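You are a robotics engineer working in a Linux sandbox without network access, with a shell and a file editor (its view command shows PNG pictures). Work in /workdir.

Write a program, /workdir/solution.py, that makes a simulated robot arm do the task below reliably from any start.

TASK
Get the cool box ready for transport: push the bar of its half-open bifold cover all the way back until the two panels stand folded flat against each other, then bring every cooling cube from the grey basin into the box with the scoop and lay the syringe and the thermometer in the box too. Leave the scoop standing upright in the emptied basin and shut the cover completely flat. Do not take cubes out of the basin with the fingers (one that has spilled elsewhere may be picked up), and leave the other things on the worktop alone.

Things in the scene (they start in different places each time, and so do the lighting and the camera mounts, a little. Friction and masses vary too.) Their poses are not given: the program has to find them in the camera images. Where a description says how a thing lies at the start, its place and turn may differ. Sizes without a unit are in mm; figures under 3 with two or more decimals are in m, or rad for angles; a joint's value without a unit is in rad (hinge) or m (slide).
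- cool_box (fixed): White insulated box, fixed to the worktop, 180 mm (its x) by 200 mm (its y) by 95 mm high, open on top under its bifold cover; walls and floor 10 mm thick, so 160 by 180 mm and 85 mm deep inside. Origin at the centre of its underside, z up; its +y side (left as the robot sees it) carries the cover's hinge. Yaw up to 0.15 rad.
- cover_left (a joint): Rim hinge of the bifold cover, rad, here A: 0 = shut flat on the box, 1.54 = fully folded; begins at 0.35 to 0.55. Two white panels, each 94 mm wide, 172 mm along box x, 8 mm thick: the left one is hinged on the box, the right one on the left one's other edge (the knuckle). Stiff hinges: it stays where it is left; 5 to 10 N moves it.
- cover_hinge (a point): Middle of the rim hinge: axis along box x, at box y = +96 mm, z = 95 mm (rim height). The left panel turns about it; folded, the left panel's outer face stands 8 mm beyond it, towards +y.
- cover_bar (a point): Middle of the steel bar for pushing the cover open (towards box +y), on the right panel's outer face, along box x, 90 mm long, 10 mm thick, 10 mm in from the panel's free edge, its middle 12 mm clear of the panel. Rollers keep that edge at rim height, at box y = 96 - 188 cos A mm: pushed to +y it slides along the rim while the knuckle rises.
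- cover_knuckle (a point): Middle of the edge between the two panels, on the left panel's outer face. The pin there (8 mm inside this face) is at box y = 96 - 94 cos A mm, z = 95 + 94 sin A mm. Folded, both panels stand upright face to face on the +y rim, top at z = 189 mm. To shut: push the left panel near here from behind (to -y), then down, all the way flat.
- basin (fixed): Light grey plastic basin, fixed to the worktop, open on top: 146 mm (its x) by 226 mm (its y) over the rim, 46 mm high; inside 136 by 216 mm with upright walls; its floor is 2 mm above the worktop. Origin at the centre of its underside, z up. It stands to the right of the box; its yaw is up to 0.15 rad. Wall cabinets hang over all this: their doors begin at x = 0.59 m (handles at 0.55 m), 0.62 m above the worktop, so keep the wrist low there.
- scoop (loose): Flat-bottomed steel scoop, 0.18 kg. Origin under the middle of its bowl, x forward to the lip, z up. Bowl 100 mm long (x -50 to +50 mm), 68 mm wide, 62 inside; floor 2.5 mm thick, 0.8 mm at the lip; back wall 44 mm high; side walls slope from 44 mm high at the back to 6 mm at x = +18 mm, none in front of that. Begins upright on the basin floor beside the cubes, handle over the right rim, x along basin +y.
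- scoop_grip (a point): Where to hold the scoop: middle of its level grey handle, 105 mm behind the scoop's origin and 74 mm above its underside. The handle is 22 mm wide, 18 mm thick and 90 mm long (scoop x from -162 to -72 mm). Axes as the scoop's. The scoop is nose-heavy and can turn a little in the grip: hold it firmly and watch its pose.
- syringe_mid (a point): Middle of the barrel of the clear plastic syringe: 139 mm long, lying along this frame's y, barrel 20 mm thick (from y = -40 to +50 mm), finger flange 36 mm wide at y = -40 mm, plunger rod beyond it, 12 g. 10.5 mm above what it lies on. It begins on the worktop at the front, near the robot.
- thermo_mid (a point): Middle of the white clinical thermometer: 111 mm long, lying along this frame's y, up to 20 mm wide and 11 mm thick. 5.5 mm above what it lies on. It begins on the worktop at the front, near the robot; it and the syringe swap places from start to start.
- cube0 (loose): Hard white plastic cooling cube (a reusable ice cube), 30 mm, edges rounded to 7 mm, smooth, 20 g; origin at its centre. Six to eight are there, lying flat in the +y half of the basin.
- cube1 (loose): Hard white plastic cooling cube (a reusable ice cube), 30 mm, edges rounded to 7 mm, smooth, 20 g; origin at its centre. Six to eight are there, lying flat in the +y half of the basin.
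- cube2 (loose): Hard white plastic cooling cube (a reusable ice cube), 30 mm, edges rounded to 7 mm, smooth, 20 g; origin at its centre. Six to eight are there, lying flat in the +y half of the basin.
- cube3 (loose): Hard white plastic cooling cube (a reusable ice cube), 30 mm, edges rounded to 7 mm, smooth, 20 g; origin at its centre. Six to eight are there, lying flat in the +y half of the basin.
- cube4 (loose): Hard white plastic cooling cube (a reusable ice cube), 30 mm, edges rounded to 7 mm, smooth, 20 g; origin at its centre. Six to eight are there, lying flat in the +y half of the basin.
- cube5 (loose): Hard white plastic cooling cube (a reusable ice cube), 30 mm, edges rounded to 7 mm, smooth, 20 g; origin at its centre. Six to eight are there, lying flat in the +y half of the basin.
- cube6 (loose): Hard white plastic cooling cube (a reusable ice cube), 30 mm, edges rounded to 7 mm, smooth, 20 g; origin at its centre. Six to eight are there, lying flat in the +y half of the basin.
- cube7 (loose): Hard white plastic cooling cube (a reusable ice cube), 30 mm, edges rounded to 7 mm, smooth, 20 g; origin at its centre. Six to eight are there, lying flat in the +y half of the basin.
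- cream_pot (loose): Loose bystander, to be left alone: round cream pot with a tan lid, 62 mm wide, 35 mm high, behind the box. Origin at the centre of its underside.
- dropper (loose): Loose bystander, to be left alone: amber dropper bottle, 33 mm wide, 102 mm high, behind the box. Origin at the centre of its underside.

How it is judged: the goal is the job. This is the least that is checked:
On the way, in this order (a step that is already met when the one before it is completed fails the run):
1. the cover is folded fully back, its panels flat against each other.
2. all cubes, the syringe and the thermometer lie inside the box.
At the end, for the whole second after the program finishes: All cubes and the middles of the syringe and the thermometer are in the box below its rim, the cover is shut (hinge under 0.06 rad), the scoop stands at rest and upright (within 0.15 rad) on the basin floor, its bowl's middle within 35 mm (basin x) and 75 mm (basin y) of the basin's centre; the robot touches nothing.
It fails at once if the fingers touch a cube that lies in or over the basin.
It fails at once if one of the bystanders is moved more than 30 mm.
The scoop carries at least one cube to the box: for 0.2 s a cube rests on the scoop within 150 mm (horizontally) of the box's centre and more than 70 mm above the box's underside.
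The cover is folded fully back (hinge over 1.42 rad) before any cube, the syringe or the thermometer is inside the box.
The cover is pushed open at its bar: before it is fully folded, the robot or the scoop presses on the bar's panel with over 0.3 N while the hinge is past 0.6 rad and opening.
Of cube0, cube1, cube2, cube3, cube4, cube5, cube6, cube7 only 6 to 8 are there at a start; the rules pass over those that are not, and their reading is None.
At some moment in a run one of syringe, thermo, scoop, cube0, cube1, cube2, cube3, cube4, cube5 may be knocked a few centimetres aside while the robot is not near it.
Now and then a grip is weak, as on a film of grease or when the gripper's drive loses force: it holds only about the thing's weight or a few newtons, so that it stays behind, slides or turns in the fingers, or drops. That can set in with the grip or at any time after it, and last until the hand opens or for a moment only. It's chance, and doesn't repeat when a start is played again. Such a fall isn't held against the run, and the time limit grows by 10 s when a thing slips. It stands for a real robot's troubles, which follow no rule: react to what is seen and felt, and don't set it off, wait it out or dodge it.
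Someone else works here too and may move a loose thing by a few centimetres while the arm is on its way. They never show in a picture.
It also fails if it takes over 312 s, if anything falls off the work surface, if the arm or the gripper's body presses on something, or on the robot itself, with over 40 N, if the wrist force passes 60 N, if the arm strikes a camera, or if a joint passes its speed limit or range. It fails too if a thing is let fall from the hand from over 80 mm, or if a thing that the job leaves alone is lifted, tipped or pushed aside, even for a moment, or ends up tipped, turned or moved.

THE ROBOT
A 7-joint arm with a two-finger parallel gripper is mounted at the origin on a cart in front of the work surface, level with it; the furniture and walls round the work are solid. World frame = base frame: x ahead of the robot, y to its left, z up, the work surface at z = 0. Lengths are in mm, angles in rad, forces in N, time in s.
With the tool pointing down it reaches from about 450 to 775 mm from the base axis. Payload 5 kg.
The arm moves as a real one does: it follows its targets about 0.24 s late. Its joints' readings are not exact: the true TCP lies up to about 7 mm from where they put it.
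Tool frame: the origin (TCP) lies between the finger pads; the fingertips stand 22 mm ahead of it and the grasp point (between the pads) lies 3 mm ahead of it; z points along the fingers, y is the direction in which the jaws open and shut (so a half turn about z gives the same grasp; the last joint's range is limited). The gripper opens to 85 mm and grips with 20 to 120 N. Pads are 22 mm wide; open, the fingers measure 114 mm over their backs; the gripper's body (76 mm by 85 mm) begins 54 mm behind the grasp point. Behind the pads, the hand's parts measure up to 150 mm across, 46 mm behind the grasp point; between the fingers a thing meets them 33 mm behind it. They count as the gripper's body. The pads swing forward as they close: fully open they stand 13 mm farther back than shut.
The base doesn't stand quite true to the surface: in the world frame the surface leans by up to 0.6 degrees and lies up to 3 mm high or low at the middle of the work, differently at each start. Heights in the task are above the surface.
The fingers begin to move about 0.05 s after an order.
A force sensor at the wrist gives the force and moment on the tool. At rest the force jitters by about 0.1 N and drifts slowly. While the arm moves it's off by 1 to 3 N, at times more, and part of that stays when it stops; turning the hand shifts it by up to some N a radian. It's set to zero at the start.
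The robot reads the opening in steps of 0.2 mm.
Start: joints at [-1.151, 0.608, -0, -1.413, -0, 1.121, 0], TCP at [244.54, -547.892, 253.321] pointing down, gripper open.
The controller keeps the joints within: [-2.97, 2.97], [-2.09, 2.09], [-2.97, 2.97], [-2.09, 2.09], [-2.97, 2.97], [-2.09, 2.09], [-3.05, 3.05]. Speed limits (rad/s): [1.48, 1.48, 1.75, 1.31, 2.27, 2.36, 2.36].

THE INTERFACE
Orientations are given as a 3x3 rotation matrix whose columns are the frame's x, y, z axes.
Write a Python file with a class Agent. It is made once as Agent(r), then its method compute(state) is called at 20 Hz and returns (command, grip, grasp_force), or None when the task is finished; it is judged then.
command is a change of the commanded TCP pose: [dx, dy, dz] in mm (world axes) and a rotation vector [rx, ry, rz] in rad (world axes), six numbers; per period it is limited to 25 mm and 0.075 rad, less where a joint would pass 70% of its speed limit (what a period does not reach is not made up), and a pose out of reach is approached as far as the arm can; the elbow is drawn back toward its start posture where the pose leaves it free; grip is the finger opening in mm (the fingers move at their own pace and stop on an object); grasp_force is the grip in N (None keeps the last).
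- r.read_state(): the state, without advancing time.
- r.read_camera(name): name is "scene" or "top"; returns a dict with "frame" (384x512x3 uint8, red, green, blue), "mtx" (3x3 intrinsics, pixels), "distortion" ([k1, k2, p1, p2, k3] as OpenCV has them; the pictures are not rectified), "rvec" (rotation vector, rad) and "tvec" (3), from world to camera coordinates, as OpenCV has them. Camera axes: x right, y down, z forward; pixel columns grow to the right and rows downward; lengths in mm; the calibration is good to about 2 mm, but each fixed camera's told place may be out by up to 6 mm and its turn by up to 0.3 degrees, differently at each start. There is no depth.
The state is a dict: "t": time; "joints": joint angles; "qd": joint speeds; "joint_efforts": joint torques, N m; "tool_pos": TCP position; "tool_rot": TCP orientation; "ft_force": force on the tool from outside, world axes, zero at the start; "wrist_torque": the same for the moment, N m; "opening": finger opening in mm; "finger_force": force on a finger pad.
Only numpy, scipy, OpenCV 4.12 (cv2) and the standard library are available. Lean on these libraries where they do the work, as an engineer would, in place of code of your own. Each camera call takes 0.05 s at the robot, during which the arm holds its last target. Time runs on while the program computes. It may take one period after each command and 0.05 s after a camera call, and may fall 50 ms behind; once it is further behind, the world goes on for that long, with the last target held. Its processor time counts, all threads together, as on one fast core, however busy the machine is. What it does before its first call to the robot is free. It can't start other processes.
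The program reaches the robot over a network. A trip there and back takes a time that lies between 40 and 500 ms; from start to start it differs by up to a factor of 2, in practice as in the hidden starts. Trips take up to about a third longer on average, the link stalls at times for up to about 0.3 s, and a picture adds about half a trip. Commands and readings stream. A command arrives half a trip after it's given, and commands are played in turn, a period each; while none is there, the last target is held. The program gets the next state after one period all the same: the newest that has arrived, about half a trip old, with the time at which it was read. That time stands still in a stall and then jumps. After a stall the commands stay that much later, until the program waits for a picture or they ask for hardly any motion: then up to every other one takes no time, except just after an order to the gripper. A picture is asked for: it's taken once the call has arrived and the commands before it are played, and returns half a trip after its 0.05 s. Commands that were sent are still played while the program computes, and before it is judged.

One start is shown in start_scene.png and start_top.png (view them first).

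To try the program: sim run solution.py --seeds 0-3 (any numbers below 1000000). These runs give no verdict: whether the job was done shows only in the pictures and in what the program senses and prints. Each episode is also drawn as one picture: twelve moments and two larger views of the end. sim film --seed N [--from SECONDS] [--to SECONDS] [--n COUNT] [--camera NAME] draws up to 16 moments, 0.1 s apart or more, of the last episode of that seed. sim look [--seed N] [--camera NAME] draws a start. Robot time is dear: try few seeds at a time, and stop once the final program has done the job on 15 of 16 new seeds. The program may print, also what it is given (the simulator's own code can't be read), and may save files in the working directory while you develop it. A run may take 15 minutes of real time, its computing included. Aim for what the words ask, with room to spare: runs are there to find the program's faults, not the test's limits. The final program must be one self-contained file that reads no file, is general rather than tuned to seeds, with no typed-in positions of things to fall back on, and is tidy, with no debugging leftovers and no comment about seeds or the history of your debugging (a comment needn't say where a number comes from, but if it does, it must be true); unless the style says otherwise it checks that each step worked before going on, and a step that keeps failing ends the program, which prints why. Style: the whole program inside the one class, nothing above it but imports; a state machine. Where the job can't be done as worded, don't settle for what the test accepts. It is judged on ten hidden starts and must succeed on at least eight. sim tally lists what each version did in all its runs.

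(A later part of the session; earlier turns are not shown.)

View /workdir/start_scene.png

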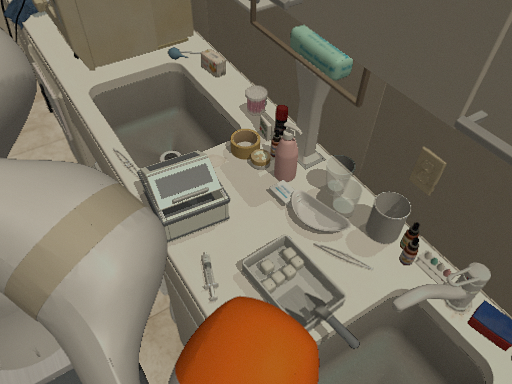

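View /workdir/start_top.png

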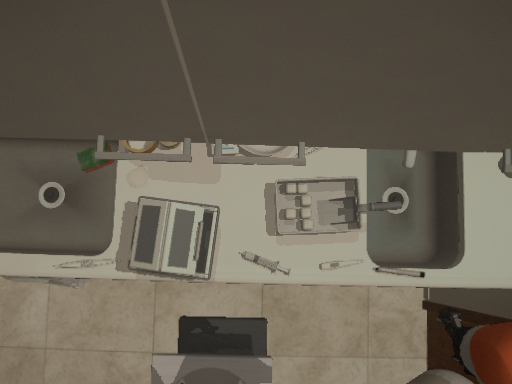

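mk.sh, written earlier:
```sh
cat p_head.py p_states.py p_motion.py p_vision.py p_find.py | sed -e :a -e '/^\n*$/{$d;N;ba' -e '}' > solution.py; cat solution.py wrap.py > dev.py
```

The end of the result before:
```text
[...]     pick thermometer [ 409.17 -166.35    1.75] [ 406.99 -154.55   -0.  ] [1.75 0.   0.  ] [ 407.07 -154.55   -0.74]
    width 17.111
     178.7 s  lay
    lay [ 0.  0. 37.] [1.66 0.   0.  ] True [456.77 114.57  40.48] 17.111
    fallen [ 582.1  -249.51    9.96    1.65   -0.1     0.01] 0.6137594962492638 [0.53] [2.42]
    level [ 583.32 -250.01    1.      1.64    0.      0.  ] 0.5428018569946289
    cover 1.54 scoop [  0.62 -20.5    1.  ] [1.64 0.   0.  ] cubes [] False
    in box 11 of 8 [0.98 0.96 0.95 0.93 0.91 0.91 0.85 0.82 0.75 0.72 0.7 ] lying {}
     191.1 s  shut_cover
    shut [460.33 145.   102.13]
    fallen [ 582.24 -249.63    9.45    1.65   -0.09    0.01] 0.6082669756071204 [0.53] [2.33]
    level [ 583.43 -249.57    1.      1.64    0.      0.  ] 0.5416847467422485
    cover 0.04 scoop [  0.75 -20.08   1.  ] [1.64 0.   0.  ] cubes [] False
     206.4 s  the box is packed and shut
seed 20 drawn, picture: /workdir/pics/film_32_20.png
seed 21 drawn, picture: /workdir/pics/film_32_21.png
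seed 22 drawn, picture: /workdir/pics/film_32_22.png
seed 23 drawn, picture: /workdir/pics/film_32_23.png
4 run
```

```bash
cd /workdir && sh mk.sh; wc -l p_*.py; cat p_head.py p_states.py
```

```bash
cd /workdir && cat p_plan.py p_motion.py
```

```bash
cd /workdir && cat p_vision.py p_find.py
```

```bash
cd /workdir && cat p_items.py; cat wrap.py off.py t8.py multi.py
```

```bash
cd /workdir && cut -c1-220 r4.txt
```

```text
  283 p_find.py
  106 p_head.py
   86 p_items.py
  168 p_motion.py
  141 p_plan.py
  426 p_states.py
  134 p_vision.py
 1344 total
from collections import Counter

import cv2
import numpy as np
from scipy.spatial.transform import Rotation


class Agent:
    """Packs the cool box. A state machine: each state is a generator that yields one command a period
    and returns the name of the next state.

        survey > feel_box > open_cover > feel_inside > assess
        assess > take_scoop > load > pour > load ... > park_scoop > assess
        assess > pick > lay > assess
        assess > shut_cover > assess > done
        any state > recover, when something slips or the hand bumps into something

    Places are in the "work" frame: the world as the top camera sees it, with z = 0 on the worktop.
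    Touching the box and the basin gives the offset from there to the arm's own readings.
    An upright frame is (x, y, yaw). The hand's frame lies like the scoop's (x ahead, y along the jaws,
    z up the fingers) and is set by heading, pitch (positive: nose down) and roll.
    """

    DT = 0.05
    UP = np.array([0.0, 0.0, 1.0])
    FLIP = np.diag([-1.0, 1.0, -1.0])  # from the tool's frame to the hand's
    TIP = np.array([0.0, 0.0, -22.0])  # points of the hand
    GRASP = np.array([0.0, 0.0, -3.0])
    WRIST = np.array([0.0, 0.0, 277.0])
    SENSOR = np.array([0.0, 0.0, 170.0])
    LEAST_REACH = 420.0  # of the wrist from the base axis, with the elbow near its limit
    HAND_MOMENT, LEAN_MOMENT = 1.2, 1.6  # N m at the sensor for the sine of the pitch: bare hand, and with the scoop
    GRIP = np.array([-95.0, 0.0, 74.0])  # points of the scoop
    LIP = np.array([50.0, 0.0, 0.0])
    THINGS = {  # ends and grips along the thing; spot: its dark mark; most_roll: of the hand that takes it
        "syringe": dict(ends=(-75, 64), width=20, height=21, grips=(4, 14, -8, 26, -20, 38), most_roll=0.18,
                        spot=(19.5, 0, 13.0), least_match=0.55),
        "thermometer": dict(ends=(-56, 56), width=19, height=11, grips=(12, 22, 2, 32, 42), most_roll=0.09,
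                            spot=(17.5, 0, 10.0), least_match=0.45),
        "cube": dict(ends=(-15, 15), width=36, height=30, grips=(0,), most_roll=0.3),
    }

    class Failure(Exception):
        """A step has failed for good."""

    def __init__(self, r):
        cv2.setNumThreads(1)
        self.r = r
        self.rng = np.random.default_rng(0)
        self.state, self.task, self.tries = "survey", None, Counter()
        self.now = self.target = self.angles = self.rest = None
        self.opening, self.squeeze = 85.0, 40.0
        self.pressing_until = 0.0
        self.bias = np.zeros((2, 3))  # arm's readings less work frame, at the box and at the basin
        self.scene_shift = np.zeros((2, 3))  # the same for the scene camera
        self.first_view = self.box = self.basin = self.cover = self.scoop = None
        self.cubes, self.cube_count, self.in_box, self.lying, self.laid = [], 0, [], {}, {}
        self.unswept, self.lost, self.last_views = np.zeros((0, 3)), {}, None
        self.unmarked, self.blanks, self.cubes_boxed = {"cube"}, [], 0
        self.first_views = self.first_scoop = None
        self.moment_zero = self.level_weight = self.fruitless = self.weak = 0
        self.held = self.thing = self.hold = None
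        self.grip, self.sag, self.laden, self.side_felt, self.shut = self.GRIP, 0.0, False, False, False

    def compute(self, state):
        self.now = state
        if self.target is None:
            self.adopt_pose()
        upset = self.upset()
        if upset:
            self.say(f"{upset} during {self.state}")
            self.state, self.task = "recover", None
        while self.state != "done":
            if self.task is None:
                self.say(self.state)
                self.task = getattr(self, self.state)()
            try:
                return next(self.task), self.opening, self.squeeze
            except StopIteration as end:
                self.state, self.task = end.value, None
            except self.Failure as why:
                self.say(f"giving up in {self.state}: {why}")
                self.state = "done"
        return None

    def upset(self):
        """What has gone wrong just now, if anything."""
        if self.state == "recover":
            return None
        if self.held and self.now["opening"] < (15 if self.held == "scoop" else 5):
            return f"the {self.held} slipped out"
        self.weak = self.weak + 1 if self.held == "scoop" and self.now["finger_force"] < 40 else 0
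        if self.weak == 5 and self.state != "set_down":
            return "the grip on the scoop went weak"
        if self.now["t"] > self.pressing_until and np.linalg.norm(self.now["ft_force"]) > 20:
            return "the hand bumped into something"
        return None

    def attempt(self, step, most):
        self.tries[step] += 1
        if self.tries[step] > most:
            raise self.Failure(f"{most} tries to {step} were not enough")

    def say(self, text):
        print(f"{self.now['t']:6.1f} s  {text}")

    # ---------------------------------------------------------------- states: the cover

    def survey(self):
        self.first_view = self.picture("top")
        self.box, self.cover, self.scene_shift[:] = self.find_box(self.first_view, self.picture("scene"))
        yield from self.wait(self.DT)
        return "feel_box"

    def feel_box(self):
        """Touches the box's right wall and its rim with the shut fingers."""
        left = self.turn(self.box[2])[:, 1]
        self.opening = 0.0
        yield from self.move(self.TIP, (self.at(self.box, 40, -150, 150), (self.box[2] + np.pi / 2, 0, 0)),
                             (self.at(self.box, 40, -134, 72), None))
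        met = yield from self.touch(self.TIP, left, 48, lead=2.8)
        if met is None:
            raise self.Failure("the box's right wall is not where it was seen")
        self.bias += left * (self.within(self.box, met)[1] + 111)
        yield from self.move(self.TIP, (self.at(self.box, 40, -118, 110), None),
                             (self.at(self.box, 40, -105, 110), None), speed=100)
        met = yield from self.touch(self.TIP, -self.UP, 30, force=4, lead=1.4)
        if met is None:
            raise self.Failure("the box's rim is not where it was seen")
        self.bias[:, 2] += met[2] - 95
        return "open_cover"

    def open_cover(self):
        """Pushes the bar with the side of the shut fingers, leaning back to keep the hand off the panels."""
        self.attempt("fold the cover", 3)
        side, left = np.array([11.0, 0, -12.0]), self.turn(self.box[2])[:, 1]

        def bar(angle, short=0.0):
            lean = np.interp(angle, [0.6, 1.3], [0, 0.42])
            y = 96 - 178 * np.cos(angle) - 20 * np.sin(angle) - 5 * np.cos(lean)
            z = 95 + 10 * np.sin(angle) + 20 * np.cos(angle) - 5 * np.sin(lean)
            return self.at(self.box, 0, y - short, z), (self.box[2] + np.pi / 2, -lean, 0)

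        yield from self.move(side, bar(self.cover, 12), speed=100)
        yield from self.tare()
        yield from self.move(side, bar(self.cover + 0.05), speed=20)
        yield from self.move(side, *map(bar, np.linspace(self.cover + 0.1, 1.49, 12)), speed=45)
        yield from self.settle()
        met = yield from self.creep(side, left, 18, 15, 2.2, back=5)
        if met is None:
            raise self.Failure("the cover's bar was missed")
        if (bar(1.54)[0] - met) @ left > 5:
            self.cover = 1.35
            return "open_cover"
        yield from self.move(side, bar(1.54, 30), speed=150)
        return "feel_inside"

    def feel_inside(self):
        """Touches the box's far wall from inside."""
        ahead = self.turn(self.box[2])[:, 0]
        yield from self.move(self.TIP, (self.at(self.box, 10, -25, 112), (self.box[2] + 0.6 * np.pi, 0, 0)),
                             (self.at(self.box, 35, -30, 112), (self.box[2] + np.pi, 0, 0)),
                             (self.at(self.box, 47, -30, 75), None), spin=1.3)
        met = yield from self.touch(self.TIP, ahead, 48, lead=2.6)
        if met is None:
            raise self.Failure("the box's far wall is not where it was seen")
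        self.bias += ahead * (self.within(self.box, met)[0] - 69)
        print('bias',self.bias[0],'box',self.box)
        yield from self.move(self.TIP, (self.at(self.box, 40, -30, 90), None))
        return "assess"

    def shut_cover(self):
        """Pushes the left panel over from behind with the fingertips, then presses it flat."""
        self.attempt("shut the cover", 3)
        edge, angles = np.array([-11.0, 0, -22.0]), (self.box[2] + np.pi / 2, 0, 0)

        def panel(angle, clear=0.0):
            c, s = np.cos(angle), np.sin(angle)
            return self.at(self.box, 0, 96 - 78 * c + (8 + clear) * s, 95 + 78 * s + (8 + clear) * c), angles

        self.opening = 0.0
        start = min(self.cover + 0.15, 1.6)
        yield from self.move(edge, (np.r_[panel(start, 12)[0][:2], 207], angles), panel(start, 8))
        yield from self.move(edge, *map(panel, np.linspace(start, 0.13, 14)), speed=40)
        yield from self.settle()
        self.rest = np.zeros(6)
        met = yield from self.creep(self.TIP, -self.UP, 18, 15, 1.1, back=5)
        print('shut',met)
        self.shut = met is not None and met[2] < 106
        self.cover = 0.0
        return "assess"

    # ---------------------------------------------------------------- states: deciding

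    def assess(self):
        """Moves the empty hand out of the cameras' way, looks, and chooses the next job."""
        lookout = (self.at(self.box, -110, 250, 207), (self.box[2] + 2.0, 0, 0))
        level = ((self.angles[0] + lookout[1][0]) / 2, 0, 0)
        if self.within(self.box, self.aimed(self.TIP))[1] < 130:
            yield from self.move(self.TIP, self.raised(self.TIP, 125), (self.at(self.box, -20, -10, 207), level), lookout)
        else:
            yield from self.move(self.TIP, self.raised(self.TIP, 207), lookout)
        yield from self.wait(0.3)
        views = self.look()
        if self.basin is None:
            self.basin, self.scene_shift[1] = self.find_basin(*views)
            self.first_views, self.first_scoop = views, self.find_standing_scoop(views)[0]
        self.compare(views)
        self.cover = self.find_cover(views)
        self.scoop = self.find_scoop(views)
        self.cubes = self.cubes_in_basin(views, self.scoop)
        self.cube_count = max(self.cube_count, len(self.cubes))
        self.laden = len(self.cubes_on_scoop(views)) > 0
        print('cover',self.cover,'scoop',self.within(self.basin,self.scoop[:3]),self.scoop[3:],'cubes',self.cubes.round(2).tolist(),self.laden)
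        if self.tries["shut the cover"]:
            if not (self.shut and self.cover < 0.15):
                return "shut_cover"
            if not self.parked():
                return "take_scoop"
            self.say("the box is packed and shut")
            return "done"
        if self.cover < 1.42:
            raise self.Failure("the cover does not stand folded")
        if len(self.cubes) or self.laden or not self.parked():
            return "take_scoop"
        self.in_box = self.cubes_in_box(views)
        if not self.laid:
            self.cubes_boxed = max(self.cubes_boxed, len(self.in_box))
        self.lying, self.last_views = self.things_left(views), views
        print('in box',len(self.in_box),'of',self.cube_count,self.in_box[:,2],'lying',self.lying)
        if not self.lying:
            return "shut_cover"
        self.thing = next(iter(self.lying))
        return "pick"

    def standing(self):
        """Whether the scoop stood flat on the basin's floor or the worktop when it was last seen."""
        return self.scoop[2] < 5 and np.abs(self.scoop[4:]).max() < 0.05

    def parked(self):
        x, y, _ = self.within(self.basin, self.scoop[:3])
        return abs(x) < 30 and abs(y) < 68 and self.standing()

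    def recover(self):
        """Stops, eases off, and goes on according to what the hand still holds."""
        self.attempt("recover from slips and bumps", 8)
        force = self.now["ft_force"]
        if np.linalg.norm(force) > 10:
            back = self.sensed(self.GRASP) + 4 * force / np.linalg.norm(force)
            yield from self.move(self.GRASP, (back, None), speed=300)
        yield from self.settle()
        if self.basin is None:
            raise self.Failure("something is in the way at the box")
        if self.held == "scoop" and self.now["opening"] > 15:
            return "set_down"
        if self.held and self.now["opening"] > 5:
            return "lay"
        if self.held and self.held != "scoop":
            self.lost[self.held] = self.aimed(self.TIP)
        return "let_go"

    def let_go(self):
        self.held = None
        yield from self.jaws(self.now["opening"] + 22)
        return "assess"

    # ---------------------------------------------------------------- states: the scoop

    def lip(self, sag=None):
        """The scoop's lip as a point of the hand."""
        return self.GRASP + self.turn(0, self.sag if sag is None else sag) @ (self.LIP - self.grip)

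    def lip_stop(self, frame, x, y, z, pitch):
        """A stop for the lip, with the scoop along the frame's y."""
        return self.at(frame, x, y, z), (frame[2] + np.pi / 2, pitch - self.sag, 0)

    def nose_weight(self):
        """The moment of the scoop about the grip at the last tare, N m, less what the hand's lean accounts for."""
        turn = self.turn(*self.angles)
        return self.rest[3:] @ turn[:, 1] - self.LEAN_MOMENT * turn[2, 0] - self.moment_zero

    def droops(self):
        """Whether the scoop hangs far down from the grip."""
        expected = self.level_weight * np.cos(self.angles[1]) - 0.11 * self.sag
        print('balance', round(self.nose_weight() - expected, 3))
        if self.nose_weight() < expected - 0.055 or self.now["finger_force"] < 40:
            self.say("the scoop hangs loose in the grip")
            return True
        return False

    def take_scoop(self):
        self.attempt("take the scoop", 8)
        place, angles, self.opening, self.grip, self.sag = self.plan_scoop_grasp()
        aside = np.r_[place[:2] + [45, 55], min(place[2] + 70, 215)]
        yield from self.move(self.GRASP, (self.at(self.box, -20, -40, 226), None), (aside, angles))
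        if self.scoop_moved(self.picture("scene")):
            self.say("the scoop has been moved")
            return "assess"
        back = self.turn(*angles) @ self.UP
        yield from self.move(self.GRASP, (place + 58 * back, None), (place + 34 * back, None), speed=150)
        yield from self.tare()
        unloaded = self.rest
        blocked = lambda: np.linalg.norm(self.now["ft_force"] - unloaded[:3]) > 5
        lowest = 64 if len(self.cubes) else 35
        for _ in range(1 if self.standing() else 3):
            if not (yield from self.move(self.GRASP, (place, None), speed=30 if self.standing() else 10, until=blocked)):
                self.say("a finger came down on something")
                yield from self.move(self.GRASP, (place + 50 * back, None))
                return "assess"
            yield from self.settle()
            yield from self.grasp(120.0)
            if self.now["opening"] > 15 or place[2] < lowest + 5:
                break
            yield from self.jaws(50.0)
            place = np.r_[place[:2], max(place[2] - 24, lowest)]
        if not 15 < self.now["opening"] < 27:
            self.say("the scoop's handle is not between the fingers")
            return "let_go"
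        yield from self.move(self.GRASP, (place + 10 * self.UP, None), speed=50)
        yield from self.tare()
        self.moment_zero = unloaded[3:] @ self.turn(*angles)[:, 1] - self.HAND_MOMENT * self.turn(*angles)[2, 0]
        self.level_weight = min(self.nose_weight(), 0.14)
        print('grip', self.now['opening'], self.now['finger_force'], self.nose_weight(), self.rest - unloaded)
        if self.now["opening"] < 15 or self.standing() and self.level_weight < 0.07:
            self.say("the scoop is not held firmly")
            yield from self.move(self.GRASP, (place, None), speed=20, until=blocked)
            return "let_go"
        self.held, self.fruitless = "scoop", 0
        if not self.standing():
            return "set_down"
        return "pour" if self.laden else "load" if len(self.cubes) else "park_scoop"

    def carry_to_basin(self, stop):
        """Brings the scoop's lip to a stop above the basin."""
        lip = self.lip()
        if np.all(np.abs(self.within(self.basin, self.aimed(lip))[:2]) < (70, 112)):
            yield from self.move(lip, self.raised(lip, stop[0][2]), stop, speed=150)
        else:
            yield from self.move(lip, self.raised(lip, 135), self.lip_stop(self.box, 0, -125, 135, 0.35), stop)
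        yield from self.tare()

    def lower_scoop(self):
        """Lowers the lip to just above the basin's floor, or to just above what it meets; True for the floor."""
        lip = self.lip()
        if (yield from self.move(lip, (np.r_[self.aimed(lip)[:2], 14], None), speed=40,
                                 until=lambda: self.resistance(lip, -self.UP) > 1.8)):
            return True
        yield self.command(lip, self.sensed(lip) + 6 * self.UP)
        return False

    def feel_floor(self):
        """Sets the lip on the basin's floor and learns from its height how the scoop has turned in the grip."""
        met = yield from self.touch(self.lip(), -self.UP, 40, force=1.1, lead=2.8, back=0.0)
        if met is None:
            return False
        sags = np.linspace(-0.4, 0.7, 56)
        drops = [(self.turn(*self.angles) @ (self.lip() - self.lip(sag)))[2] for sag in sags]
        sag = np.interp(met[2] - 1.7, drops, sags)
        print('floor', met[2], 'sag', sag)
        if abs(sag - self.sag) > 0.28 or abs(sag) > 0.35:
            return False
        self.sag = sag
        return True

    def load(self):
        """Slides the lip along the basin's floor to the end wall, under the cubes, and tips the scoop back."""
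        self.attempt("scoop up the cubes", 10)
        self.fruitless += 1
        frame, lane, entry, level_from = self.plan_stroke()
        across, along = self.turn(frame[2])[:, :2].T
        steep = lambda y: max(np.arctan2(48, y + 100), 0.4)
        feel_side = not self.side_felt and abs(lane) > 26
        x = 25 * np.sign(lane) if feel_side else lane
        yield from self.carry_to_basin(self.lip_stop(frame, x, entry, 62, steep(entry)))
        if self.droops():
            return "set_down"
        if (yield from self.lower_scoop()) and feel_side:
            met = yield from self.touch(self.lip(), np.sign(lane) * across, 18, force=1.0, back=1.5)
            error = np.inf if met is None else self.within(frame, met)[0] - 34.2 * np.sign(lane)
            print('side', error)
            if abs(error) < 7:
                self.bias[1] += across * error
                self.side_felt = True
            yield from self.move(self.lip(), (self.at(frame, lane, entry, 14), None), speed=30)
        if not (yield from self.feel_floor()):
            self.say("the scoop's lip does not meet the floor where it should")
            return "review_basin"
        lip, level_from = self.lip(), max(entry, level_from)
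        stops = [self.lip_stop(frame, lane, y, 1.9, steep(y)) for y in np.arange(entry, level_from + 1, 8.0)]
        yield from self.move(lip, *stops, self.lip_stop(frame, lane, level_from + 14, 1.6, 0.07), speed=40)
        yield from self.tare()
        met = yield from self.creep(lip, along, 101 - self.within(frame, self.aimed(lip))[1], 9, 7.0, back=2)
        if met is None:
            met = yield from self.creep(lip, along, 22, 4, 2.2, back=1.5)
        if met is None:
            self.say("the scoop has slid back in the grip")
            return "let_go"
        end = self.within(frame, met)[1]
        print('lane', lane, entry, 'end', end)
        if end > 92:
            self.grip, end = self.grip + [end - 108.7, 0, 0], 108.7
        lip = self.lip()
        yield from self.move(lip, *(self.lip_stop(frame, lane, end - 2.5, z, pitch)
                                    for z, pitch in ((8, 0.04), (23, -0.09), (48, -0.3))), speed=50, spin=0.8)
        yield from self.move(lip, self.lip_stop(frame, 0.7 * lane, end - 25, 80, -0.32), speed=100)
        yield from self.tare()
        swept = np.abs(self.cubes[:, 0] - lane * np.cos(frame[2] - self.basin[2])) < 46
        self.unswept = self.cubes[~swept]
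        return "set_down" if self.droops() else "pour"

    def pour(self):
        """Lowers the bowl into the box and lets the cubes slide off, each load in another place."""
        x, y = ((36, 46), (-36, 46), (0, 26))[min(self.tries["pour"], 2)]
        self.attempt("pour", 10)
        lip, stop = self.lip(), lambda *pose: self.lip_stop(self.box, x, *pose)
        way = [self.raised(lip, 105)]
        if abs(self.angles[0] - self.box[2] - np.pi / 2) > 0.6:
            way += [self.raised(lip, 150), self.lip_stop(self.basin, 0, 80, 150, -0.28)]
        near = self.within(self.box, self.aimed(lip))[1] > -150
        way += [self.raised(lip, 155) if near else stop(-140, 155, -0.28)]
        yield from self.move(lip, *way, stop(y, 155, -0.28), speed=180)
        yield from self.move(lip, stop(y, 108, -0.08), speed=100)
        height = 54.0
        if not (yield from self.move(lip, stop(y, height, 0.08), speed=60, until=lambda: self.now["ft_force"][2] > 4)):
            height = self.sensed(lip)[2] + 12
            yield from self.move(lip, (np.r_[self.aimed(lip)[:2], height], None))
        yield from self.move(lip, stop(y - 2, height - 2, 0.4), stop(y - 20, height, 0.68), speed=80, spin=0.9)
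        yield from self.wait(0.4)
        yield from self.move(lip, stop(y - 28, 100, 0.62), stop(y - 28, 135, 0.35), speed=150)
        return "review_basin"

    def review_basin(self):
        """Looks into the basin while the scoop is over the box."""
        lip = self.lip()
        if self.within(self.box, self.aimed(lip))[1] < -100:
            yield from self.move(lip, self.raised(lip, 135), self.lip_stop(self.box, 0, 20, 135, 0.35))
        count, self.cubes = len(self.cubes), self.cubes_in_basin(self.look())
        print('cubes', self.cubes.round(2).tolist())
        yield from self.tare()
        if len(self.cubes) < count:
            self.fruitless = 0
        if self.droops() or self.fruitless >= 2:
            return "set_down"
        return "load" if len(self.cubes) else "park_scoop"

    def park_scoop(self):
        """Stands the scoop on the floor of the emptied basin."""
        yield from self.carry_to_basin(self.lip_stop(self.basin, 0, 35, 62, 0.2))
        if self.droops():
            return "set_down"
        yield from self.lower_scoop()
        if (yield from self.feel_floor()):
            yield from self.move(self.lip(), self.lip_stop(self.basin, 0, 30, 2.2, 0.015), speed=30)
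            yield from self.settle()
        return "let_go"

    def set_down(self):
        """Puts the scoop into the basin, however it hangs in the grip, so that it can be gripped afresh."""
        lean = (self.basin[2] + np.pi / 2, -0.2, 0)
        x, y, z = self.within(self.basin, self.aimed(self.GRASP))
        if abs(x) > 70 or abs(y) > 165 or abs(self.angles[0] - lean[0]) > 0.6 or not self.standing():
            up = self.raised(self.GRASP, 255)[0]
            up[0] = min(up[0], 525)
            yield from self.move(self.GRASP, self.raised(self.GRASP, 215), (up, None),
                                 (np.r_[up[0], self.basin[1], 255], lean), (self.at(self.basin, 0, -85, 215), None), speed=120)
        elif z > 95:
            yield from self.move(self.GRASP, self.raised(self.GRASP, 150), (self.at(self.basin, 0, -85, max(z, 150)), lean), speed=60)
        else:
            return "let_go"
        yield from self.tare()
        pushed = lambda limit: lambda: np.linalg.norm(self.now["ft_force"] - self.rest[:3]) > limit
        if not (yield from self.move(self.GRASP, (self.at(self.basin, 0, -95, 140), None), speed=25, until=pushed(3))):
            yield self.command(self.GRASP, self.sensed(self.GRASP))
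        rest = self.at(self.basin, 0, self.grip[0] - 42, 82), (lean[0], -0.1, 0)
        if not (yield from self.move(self.GRASP, rest, speed=18, until=pushed(8))):
            yield self.command(self.GRASP, self.sensed(self.GRASP))
        return "let_go"

    # ---------------------------------------------------------------- states: things taken with the fingers

    def pick(self):
        name, pose = self.thing, self.lying[self.thing]
        self.attempt(f"pick up the {name}", 10 if name == "cube" else 5)
        place, angles, self.opening, room = self.plan_grasp(name, pose)
        yield from self.move(self.TIP, (self.at(self.box, -20, -40, 207), None), (np.r_[place[:2] + [35, 40], 125], angles))
        if name not in self.unmarked and self.thing_moved(name, pose, self.picture("scene")):
            self.say(f"the {name} has been moved")
            return "assess"
        start = self.THINGS[name]["height"] + 8 if room > 4 else 95
        yield from self.move(self.TIP, (np.r_[place[:2], 110], None), (place + start * self.UP, None), speed=160)
        met = yield from self.touch(self.TIP, -self.UP, start - 9, force=3.5, lead=3.2 if room > 4 else 2.2)
        if met is None and name != "cube":
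            met = yield from self.creep(self.TIP, -self.UP, 22, 3.0, 0.95, back=3.2)
            if met is None:
                raise self.Failure("the worktop is not where it should be")
        print('pick', name, pose, place, angles, met)
        if met is not None and met[2] - place[2] > 7.5:
            self.say(f"a finger came down on something beside the {name}")
            return "assess"
        yield from self.settle()
        yield from self.grasp(30.0)
        print('width', self.now['opening'])
        if abs(self.now["opening"] - self.THINGS[name]["width"]) > 9:
            self.say(f"the {name} is not between the fingers")
            if name == "cube" and self.now["opening"] < 5:
                self.blanks.append(pose)
            return "let_go"
        middle = self.within(np.r_[place[:2], angles[0]], np.r_[pose[:2], 0])[0]
        self.held, self.hold = name, (middle, np.sign(np.cos(pose[2] - angles[0])), place[2] + 9 * (name == "cube"))
        return "lay"

    def lay(self):
        """Carries the thing round the basin to a free place in the box and sets it down."""
        name = self.held
        place, angles, pose, support = self.plan_placing(name)
        route = [(np.r_[corner, 75], None) for corner in self.way_round_basin(self.aimed(self.TIP))]
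        if not route:
            route = [self.raised(self.TIP, 125)]
        else:
            route = [self.raised(self.TIP, 75)] + route[:-1] + [(np.r_[route[-1][0][:2], 125], angles)]
        yield from self.move(self.TIP, *route, (np.r_[place[:2], 125], angles),
                             (np.r_[place[:2], 80 if support else 52], None), speed=200)
        met = yield from self.touch(self.TIP, -self.UP, self.aimed(self.TIP)[2] - place[2], force=3.0, lead=3.2, back=1.5)
        yield from self.settle()
        print('lay', self.within(self.box, place), angles, support, met, self.now['opening'])
        self.held = None
        yield from self.jaws(self.now["opening"] + 12)
        if name != "cube":
            self.laid[name] = pose
        yield from self.move(self.TIP, self.raised(self.TIP, 90), speed=100)
        return "assess"
```

```text
    # ---------------------------------------------------------------- planning

    def plan_stroke(self):
        """Chooses the scoop's stroke: its frame, its lane, where the lip comes down and from where it lies level.

        Cubes near the right wall are scooped up the other way round.
        """
        cubes, frame, level_from = self.cubes[:, :2], self.basin, 0.0
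        if cubes[:, 1].max() < -55:
            cubes, frame, level_from = -cubes, self.basin + [0, 0, np.pi], 28.0
        cubes = cubes[cubes[:, 1] >= -55]
        lanes = np.linspace(-32.5, 32.5, 27)
        off = np.abs(cubes[:, 0] - lanes[:, None])
        lane = lanes[np.interp(off, [0, 16, 24, 30, 42, 48], [1.1, 1, 0.9, -0.5, -0.4, 0]).sum(axis=1).argmax()]
        nearest = cubes[np.abs(cubes[:, 0] - lane) < 52, 1].min(initial=100)
        return frame, lane, min(4.0, nearest - 25), level_from

    def way_round_basin(self, start):
        """Corners of a way to the box's right side that does not cross the basin; none if the box is near."""
        if self.within(self.box, start)[1] > -185:
            return []
        x, y, _ = self.within(self.basin, start)
        side = 112 if x > 40 else -112
        corners = [(side, y)] if abs(x) < 112 and y < -113 else []
        corners += [(side, 140)] if y < 100 and (corners or x > -112) else []
        entrance = self.at(self.box, -60 if side < 0 else 60, -185, 0)
        return [self.at(self.basin, *corner, 0)[:2] for corner in corners] + [entrance[:2]]

    @staticmethod
    def hand_outline(opening):
        """Points on the hand's outside, from between the fingertips."""
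        heights = np.array([0, 12, 24, 36, 48, 60, 73, 88, 105, 130, 170.0])
        widths = np.interp(heights, [0, 36, 48, 105, 170], [opening / 2 + 11, opening / 2 + 15, opening / 2 + 33, 66, 45])
        depths = np.interp(heights, [24, 48], [11, 20])
        points = [(a * d, b * w, h) for h, w, d in zip(heights, widths, depths) for a in (-1, 0, 1) for b in (-1, 1)]
        points += [(a * 38, b * 30, h) for h in heights[6:] for a in (-1, 1) for b in (-1, 0, 1)]
        return np.array(points)

    def clearance(self, points, blocks):
        """For each set of points, its least distance from blocks (frame, x range, y range, top)."""
        least = np.full(len(points), np.inf)
        for frame, xs, ys, top in blocks:
            x, y, z = np.moveaxis(self.within(frame, points), -1, 0)
            outside = np.maximum(np.maximum(np.abs(x - np.mean(xs)) - np.ptp(xs) / 2,
                                            np.abs(y - np.mean(ys)) - np.ptp(ys) / 2), z - top)
            least = np.minimum(least, outside.min(axis=1))
        return least

    def fixtures(self):
        """The walls of the box and the basin and the folded cover, as blocks."""
        blocks = [(self.box, (-86, 86), (80, 104), 190), (self.box, (-46, 46), (64, 100), 112)]
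        for frame, x, y, wall, top in ((self.box, 80, 90, 12, 96), (self.basin, 68, 108, 5, 46)):
            for sign in (-1, 1):
                blocks += [(frame, (sign * x, sign * (x + wall)), (-y - wall, y + wall), top),
                           (frame, (-x - wall, x + wall), (sign * y, sign * (y + wall)), top)]
        return blocks

    def block(self, name, pose):
        thing = self.THINGS[name.split()[0]]
        half = 18 if name == "syringe" else thing["width"] / 2
        return pose, thing["ends"], (-half, half), thing["height"]

    def reach_lack(self, tips, turns):
        """How far hand poses lie outside the arm's reach, in mm, with 100 mm for each rad of the last joint."""
        wrists = tips + turns @ (self.WRIST - self.TIP)
        twist = self.wrapped(np.arctan2(turns[:, 1, 0], turns[:, 0, 0]) - np.arctan2(wrists[:, 1], wrists[:, 0]))
        return (np.maximum(self.LEAST_REACH + 6 - np.hypot(*wrists[:, :2].T), 0)
                + 100 * np.maximum(np.abs(twist - np.pi) - 2.2, 0))

    def plan_scoop_grasp(self):
        """The grasp point's place, the hand's angles and opening, the scoop's point held and its sag in the hand."""
        turn = self.turn(*self.scoop[3:])
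        if self.standing():
            options = self.grid([self.GRIP[0], -112, -128], [74], [0], [80, 56, 40])
        else:
            options = self.grid([self.GRIP[0], -115, -138], [74, 82, 87], np.arange(-0.6, 1.01, 0.2), [60, 44])
            options = options[(options[:, 2] < 0.45) | (options[:, 0] < -130)]
        grips = np.c_[options[:, 0], np.zeros(len(options)), options[:, 1]]
        places, turns = self.scoop[:3] + grips @ turn.T, turn @ Rotation.from_euler("y", -options[:, 2]).as_matrix()
        tips = places + turns @ (self.TIP - self.GRASP)
        hands = np.array([self.hand_outline(opening) for opening in options[:, 3]]) @ turns.transpose(0, 2, 1) + tips[:, None]
        cubes = [(self.basin, (x - 24, x + 24), (y - 24, y + 24), 42) for x, y, _ in self.cubes]
        room = np.minimum(self.clearance(hands, self.fixtures() + cubes), hands[..., 2].min(axis=1))
        cost = (3 * np.maximum(7 - room, 0) + self.reach_lack(tips, turns) + 25 * np.arccos(turns[:, 2, 2].clip(-1, 1))
                + 12 * np.abs(options[:, 2]) + 0.1 * np.linalg.norm(grips - self.GRIP, axis=1) - 0.05 * options[:, 3])
        best = cost.argmin()
        print('scoop grasp', options[best], room[best])
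        if room[best] < -3 or turns[best, 2, 2] < 0.6:
            raise self.Failure("the scoop lies so that its handle cannot be gripped")
        angles = Rotation.from_matrix(turns[best]).as_euler("ZYX")
        return places[best], np.r_[self.wrapped(angles[0]), angles[1:]], options[best, 3], grips[best], options[best, 2]

    def plan_grasp(self, name, pose):
        """The fingertips' place on the worktop, the hand's angles, its opening, and its distance from all else."""
        thing = self.THINGS[name]
        headings = np.arange(0, 2 * np.pi, np.pi / 8 if name == "cube" else np.pi)
        pitches = np.array([0, -1, 1, -2, 2]) * (0.22 if name == "cube" else 0.12)
        options = self.grid(self.wrapped(pose[2] + headings), pitches,
                            thing["most_roll"] * np.array([0, -0.5, 0.5, -1, 1]), thing["grips"],
                            thing["width"] + np.array([20, 12]))
        turns = Rotation.from_euler("ZYX", options[:, :3]).as_matrix()
        hands = np.array([self.hand_outline(opening) for opening in options[:, 4]]) @ turns.transpose(0, 2, 1)
        tips = self.placed(np.c_[options[:, 3], np.zeros((len(options), 2))], pose[None])[0].astype(float)
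        tips[:, 2] = -hands[..., 2].min(axis=1)
        blocks = self.fixtures() + [(self.scoop[[0, 1, 3]], (-162, -50), (-11, 11), 85)]
        blocks += [self.block(other, lie) for other, lie in self.lying.items() if other != name]
        room = self.clearance(hands + tips[:, None], blocks)
        cost = (3 * np.maximum(7 - room, 0) + self.reach_lack(tips, turns) + 20 * np.abs(options[:, 1:3]).sum(axis=1)
                + 0.1 * np.abs(options[:, 3] - thing["grips"][0]) - 0.5 * options[:, 4] + 0.3 * np.abs(options[:, 0] - 2))
        best = cost.argmin()
        print('room', room[best])
        if room[best] < -3:
            raise self.Failure(f"the {name} lies too close to something to be gripped")
        return tips[best], options[best, :3], options[best, 4], room[best]

    def plan_placing(self, name):
        """Where to set a held thing down: fingertips, hand's angles, the thing's pose, and if it will lie on others."""
        thing, (middle, sense, tip_height) = self.THINGS[name], self.hold
        spots = self.grid(np.arange(-42, 43, 6.0), np.arange(-54, 31, 6.0), np.arange(0.6, 5.7, np.pi / 16))
        poses = np.c_[self.placed(spots * [1, 1, 0], self.box[None])[0, :, :2], spots[:, 2] + self.box[2]]
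        lean = self.turn(0, *self.angles[1:])
        hand = self.hand_outline(thing["width"] + 12) @ lean.T + (tip_height + 13) * self.UP
        body = self.grid(middle + sense * np.linspace(*thing["ends"], 10), (-11, 11), [12])
        walls = self.fixtures()[:6] + [(self.box, xs, ys, 96) for xs, ys in (
            ((85, 200), (-200, 200)), ((-200, -85), (-200, 200)), ((-200, 200), (-200, -95)), ((-200, 200), (95, 200)))]
        contents = [(np.r_[self.at(self.box, x, y, 0)[:2], self.box[2]], (-17, 17), (-17, 17), 40) for x, y, _ in self.in_box]
        contents += [self.block(*item)[:3] + (32,) for item in self.laid.items()]
        free = self.clearance(self.placed(np.vstack([body, hand[:12]]), poses), contents).clip(-10, 6)
        lift = np.where(free < 0, 24.0, 0.0)
        room = np.minimum(self.clearance(self.placed(hand, poses) + lift[:, None, None] * self.UP, walls),
                          self.clearance(self.placed(body, poses), walls))
        tips = np.c_[poses[:, :2], tip_height + 13 + lift]
        turns = Rotation.from_euler("z", poses[:, 2]).as_matrix() @ lean
        cost = (4 * np.maximum(9 - room, 0) - 0.1 * room - 0.7 * free + 0.4 * lift + 2 * self.reach_lack(tips, turns)
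                + 1.5 * np.abs(poses[:, 2] - self.angles[0]))
        best = cost.argmin()
        print('placing room', room[best], free[best])
        x, y, heading = poses[best]
        pose = np.r_[self.at(poses[best], middle, 0, 0)[:2], heading + (np.pi if sense < 0 else 0)]
        return tips[best], np.r_[heading, self.angles[1:]], pose, free[best] < 0

    # ---------------------------------------------------------------- frames

    @staticmethod
    def turn(heading, pitch=0.0, roll=0.0):
        return Rotation.from_euler("ZYX", [heading, pitch, roll]).as_matrix()

    @staticmethod
    def wrapped(heading):
        """The heading within the last joint's range."""
        return heading % (2 * np.pi)

    def at(self, frame, x, y, z):
        """A point of an upright frame, in the work frame."""
        return self.turn(frame[2]) @ [x, y, z] + [frame[0], frame[1], 0.0]

    def within(self, frame, points):
        """The inverse of at()."""
        return (np.asarray(points) - [frame[0], frame[1], 0.0]) @ self.turn(frame[2])

    def blend(self, pair, points):
        """Interpolates between a value at the box and one at the basin."""
        if self.basin is None:
            return pair[0]
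        share = np.clip((points[..., 1:2] - self.box[1]) / (self.basin[1] - self.box[1]), 0, 1)
        return pair[0] + share * (pair[1] - pair[0])

    def aimed(self, point):
        """Where a point of the hand is commanded to be."""
        return self.target - self.blend(self.bias, self.target) + self.turn(*self.angles) @ point

    def sensed(self, point):
        """Where a point of the hand is, by the newest reading."""
        tcp = self.now["tool_pos"]
        return tcp - self.blend(self.bias, tcp) + self.now["tool_rot"] @ self.FLIP @ point

    # ---------------------------------------------------------------- motion

    def adopt_pose(self):
        """Takes the pose of the arm at rest as its target."""
        self.target = np.array(self.now["tool_pos"], float)
        angles = Rotation.from_matrix(self.now["tool_rot"] @ self.FLIP).as_euler("ZYX")
        near = np.pi if self.angles is None else self.angles[0]
        self.angles = np.r_[near + (angles[0] - near + np.pi) % (2 * np.pi) - np.pi, angles[1:]]

    def command(self, point, place, angles=None):
        """The command that puts a point of the hand at a place, or as near as the arm reaches."""
        angles = self.angles if angles is None else np.array(angles, float)
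        turn = self.turn(*angles)
        tcp = place - turn @ point
        tcp = tcp + self.blend(self.bias, tcp)
        wrist = (tcp + turn @ self.WRIST)[:2]
        tcp[:2] += wrist * max(0.0, (self.LEAST_REACH - 4) / np.linalg.norm(wrist) - 1)
        step = np.r_[tcp - self.target, Rotation.from_matrix(turn @ self.turn(*self.angles).T).as_rotvec()]
        self.target, self.angles = tcp, angles
        return step

    def wait(self, seconds):
        for _ in range(round(seconds / self.DT)):
            yield np.zeros(6)

    def settle(self):
        """Waits until the hand stands at its target, and makes up what the arm's speed limits have cut off."""
        still = 0
        for count in range(80):
            before = self.now
            yield np.zeros(6)
            gap = np.linalg.norm(self.now["tool_pos"] - self.target)
            skew = Rotation.from_matrix(self.now["tool_rot"] @ self.FLIP @ self.turn(*self.angles).T).magnitude()
            if count >= 3 and gap < 0.5 and skew < 0.003:
                return
            if self.now["t"] > before["t"]:
                moved = np.linalg.norm(self.now["tool_pos"] - before["tool_pos"])
                still = still + 1 if moved < 0.1 else 0
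            if still > 14:
                break
        if np.linalg.norm(self.now["ft_force"]) < 7 and (gap > 1 or skew > 0.006):
            goal = self.aimed(self.GRASP), self.angles
            print('resync', gap, skew)
            self.adopt_pose()
            yield from self.move(self.GRASP, goal, speed=80, spin=0.5)
            yield from self.wait(0.7)

    def tare(self):
        """Comes to rest and notes the force and moment there."""
        yield from self.settle()
        readings = []
        for step in self.wait(0.15):
            yield step
            readings.append(np.r_[self.now["ft_force"], self.now["wrist_torque"]])
        self.rest = np.mean(readings, axis=0)

    def resistance(self, point, direction):
        """The force against a point that moves in a direction; from the steadier moment where it has a lever."""
        lever = np.cross(direction, self.turn(*self.angles) @ (point - self.SENSOR)) / 1000
        force = (self.rest[:3] - self.now["ft_force"]) @ direction
        if np.linalg.norm(lever) < 0.08:
            return force
        return max((self.now["wrist_torque"] - self.rest[3:]) @ lever / (lever @ lever), force - 3)

    def move(self, point, *stops, speed=240.0, spin=1.1, until=None):
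        """Leads a point of the hand through stops (place, angles or None); False if until() cut it short."""
        poses = [np.r_[self.aimed(point), self.angles]]
        for place, angles in stops:
            poses.append(np.r_[place, poses[-1][3:] if angles is None else angles])
        poses = np.array(poses)
        legs = np.diff(poses, axis=0)
        spans = np.max([np.linalg.norm(legs[:, :3], axis=1) / speed, np.abs(legs[:, 3]) / spin,
                        np.linalg.norm(legs[:, 4:], axis=1) / (0.45 * spin)], axis=0)
        knots = np.r_[0.0, np.cumsum(spans + 1e-6)]
        times = np.arange(self.DT, knots[-1] + self.DT, self.DT)
        path = np.column_stack([np.interp(times, knots, column) for column in poses.T])
        ease = 4 if speed > 60 else 1
        path = np.array([poses[0]] * (ease - 1) + list(path) + [poses[-1]] * (ease - 1))
        for i in range(len(path) - ease + 1):
            pose = path[i:i + ease].mean(axis=0)
            yield self.command(point, pose[:3], pose[3:])
            if until is not None and until():
                return False
        return True

    def creep(self, point, direction, reach, force, lead, back=0.0):
        """Moves a point along a direction until it meets a force, then backs off; returns where, or None.

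        The target never runs more than lead ahead of the readings. That sets the speed and bounds
        the force of the stiff arm, however late the readings come.
        """
        start, gone = self.aimed(point), 0.0
        for _ in range(round(30 * reach / lead) + 20):
            if gone >= reach:
                break
            gone = min(gone + 0.15 * lead, (self.sensed(point) - start) @ direction + lead, reach)
            self.pressing_until = self.now["t"] + 1.2
            yield self.command(point, start + gone * direction)
            if self.resistance(point, direction) > force:
                met = self.sensed(point)
                yield self.command(point, met - back * direction)
                return met
        return None

    def touch(self, point, direction, reach, force=1.5, lead=2.4, back=5.0):
        yield from self.tare()
        return (yield from self.creep(point, direction, reach, force, lead, back))

    def jaws(self, opening, squeeze=None):
        """Moves the fingers and waits until they stand."""
        self.opening, self.squeeze = opening, squeeze or self.squeeze
        yield from self.wait(0.5)
        for _ in range(20):
            before = self.now
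            yield from self.wait(0.15)
            if self.now["t"] > before["t"] and abs(self.now["opening"] - before["opening"]) < 0.3:
                return

    def grasp(self, squeeze):
        """Closes the fingers, and does so anew while they hold something with too little force."""
        for _ in range(3):
            yield from self.jaws(0.0, squeeze)
            if self.now["opening"] < 5 or self.now["finger_force"] > squeeze / 2:
                return
            self.say("the grip is weak")
            yield from self.jaws(self.now["opening"] + 10)
        raise self.Failure("the gripper has no force")

    def raised(self, point, height):
        """The stop straight above a point of the hand."""
        place = self.aimed(point)
        return np.r_[place[:2], max(place[2], height)], None
```

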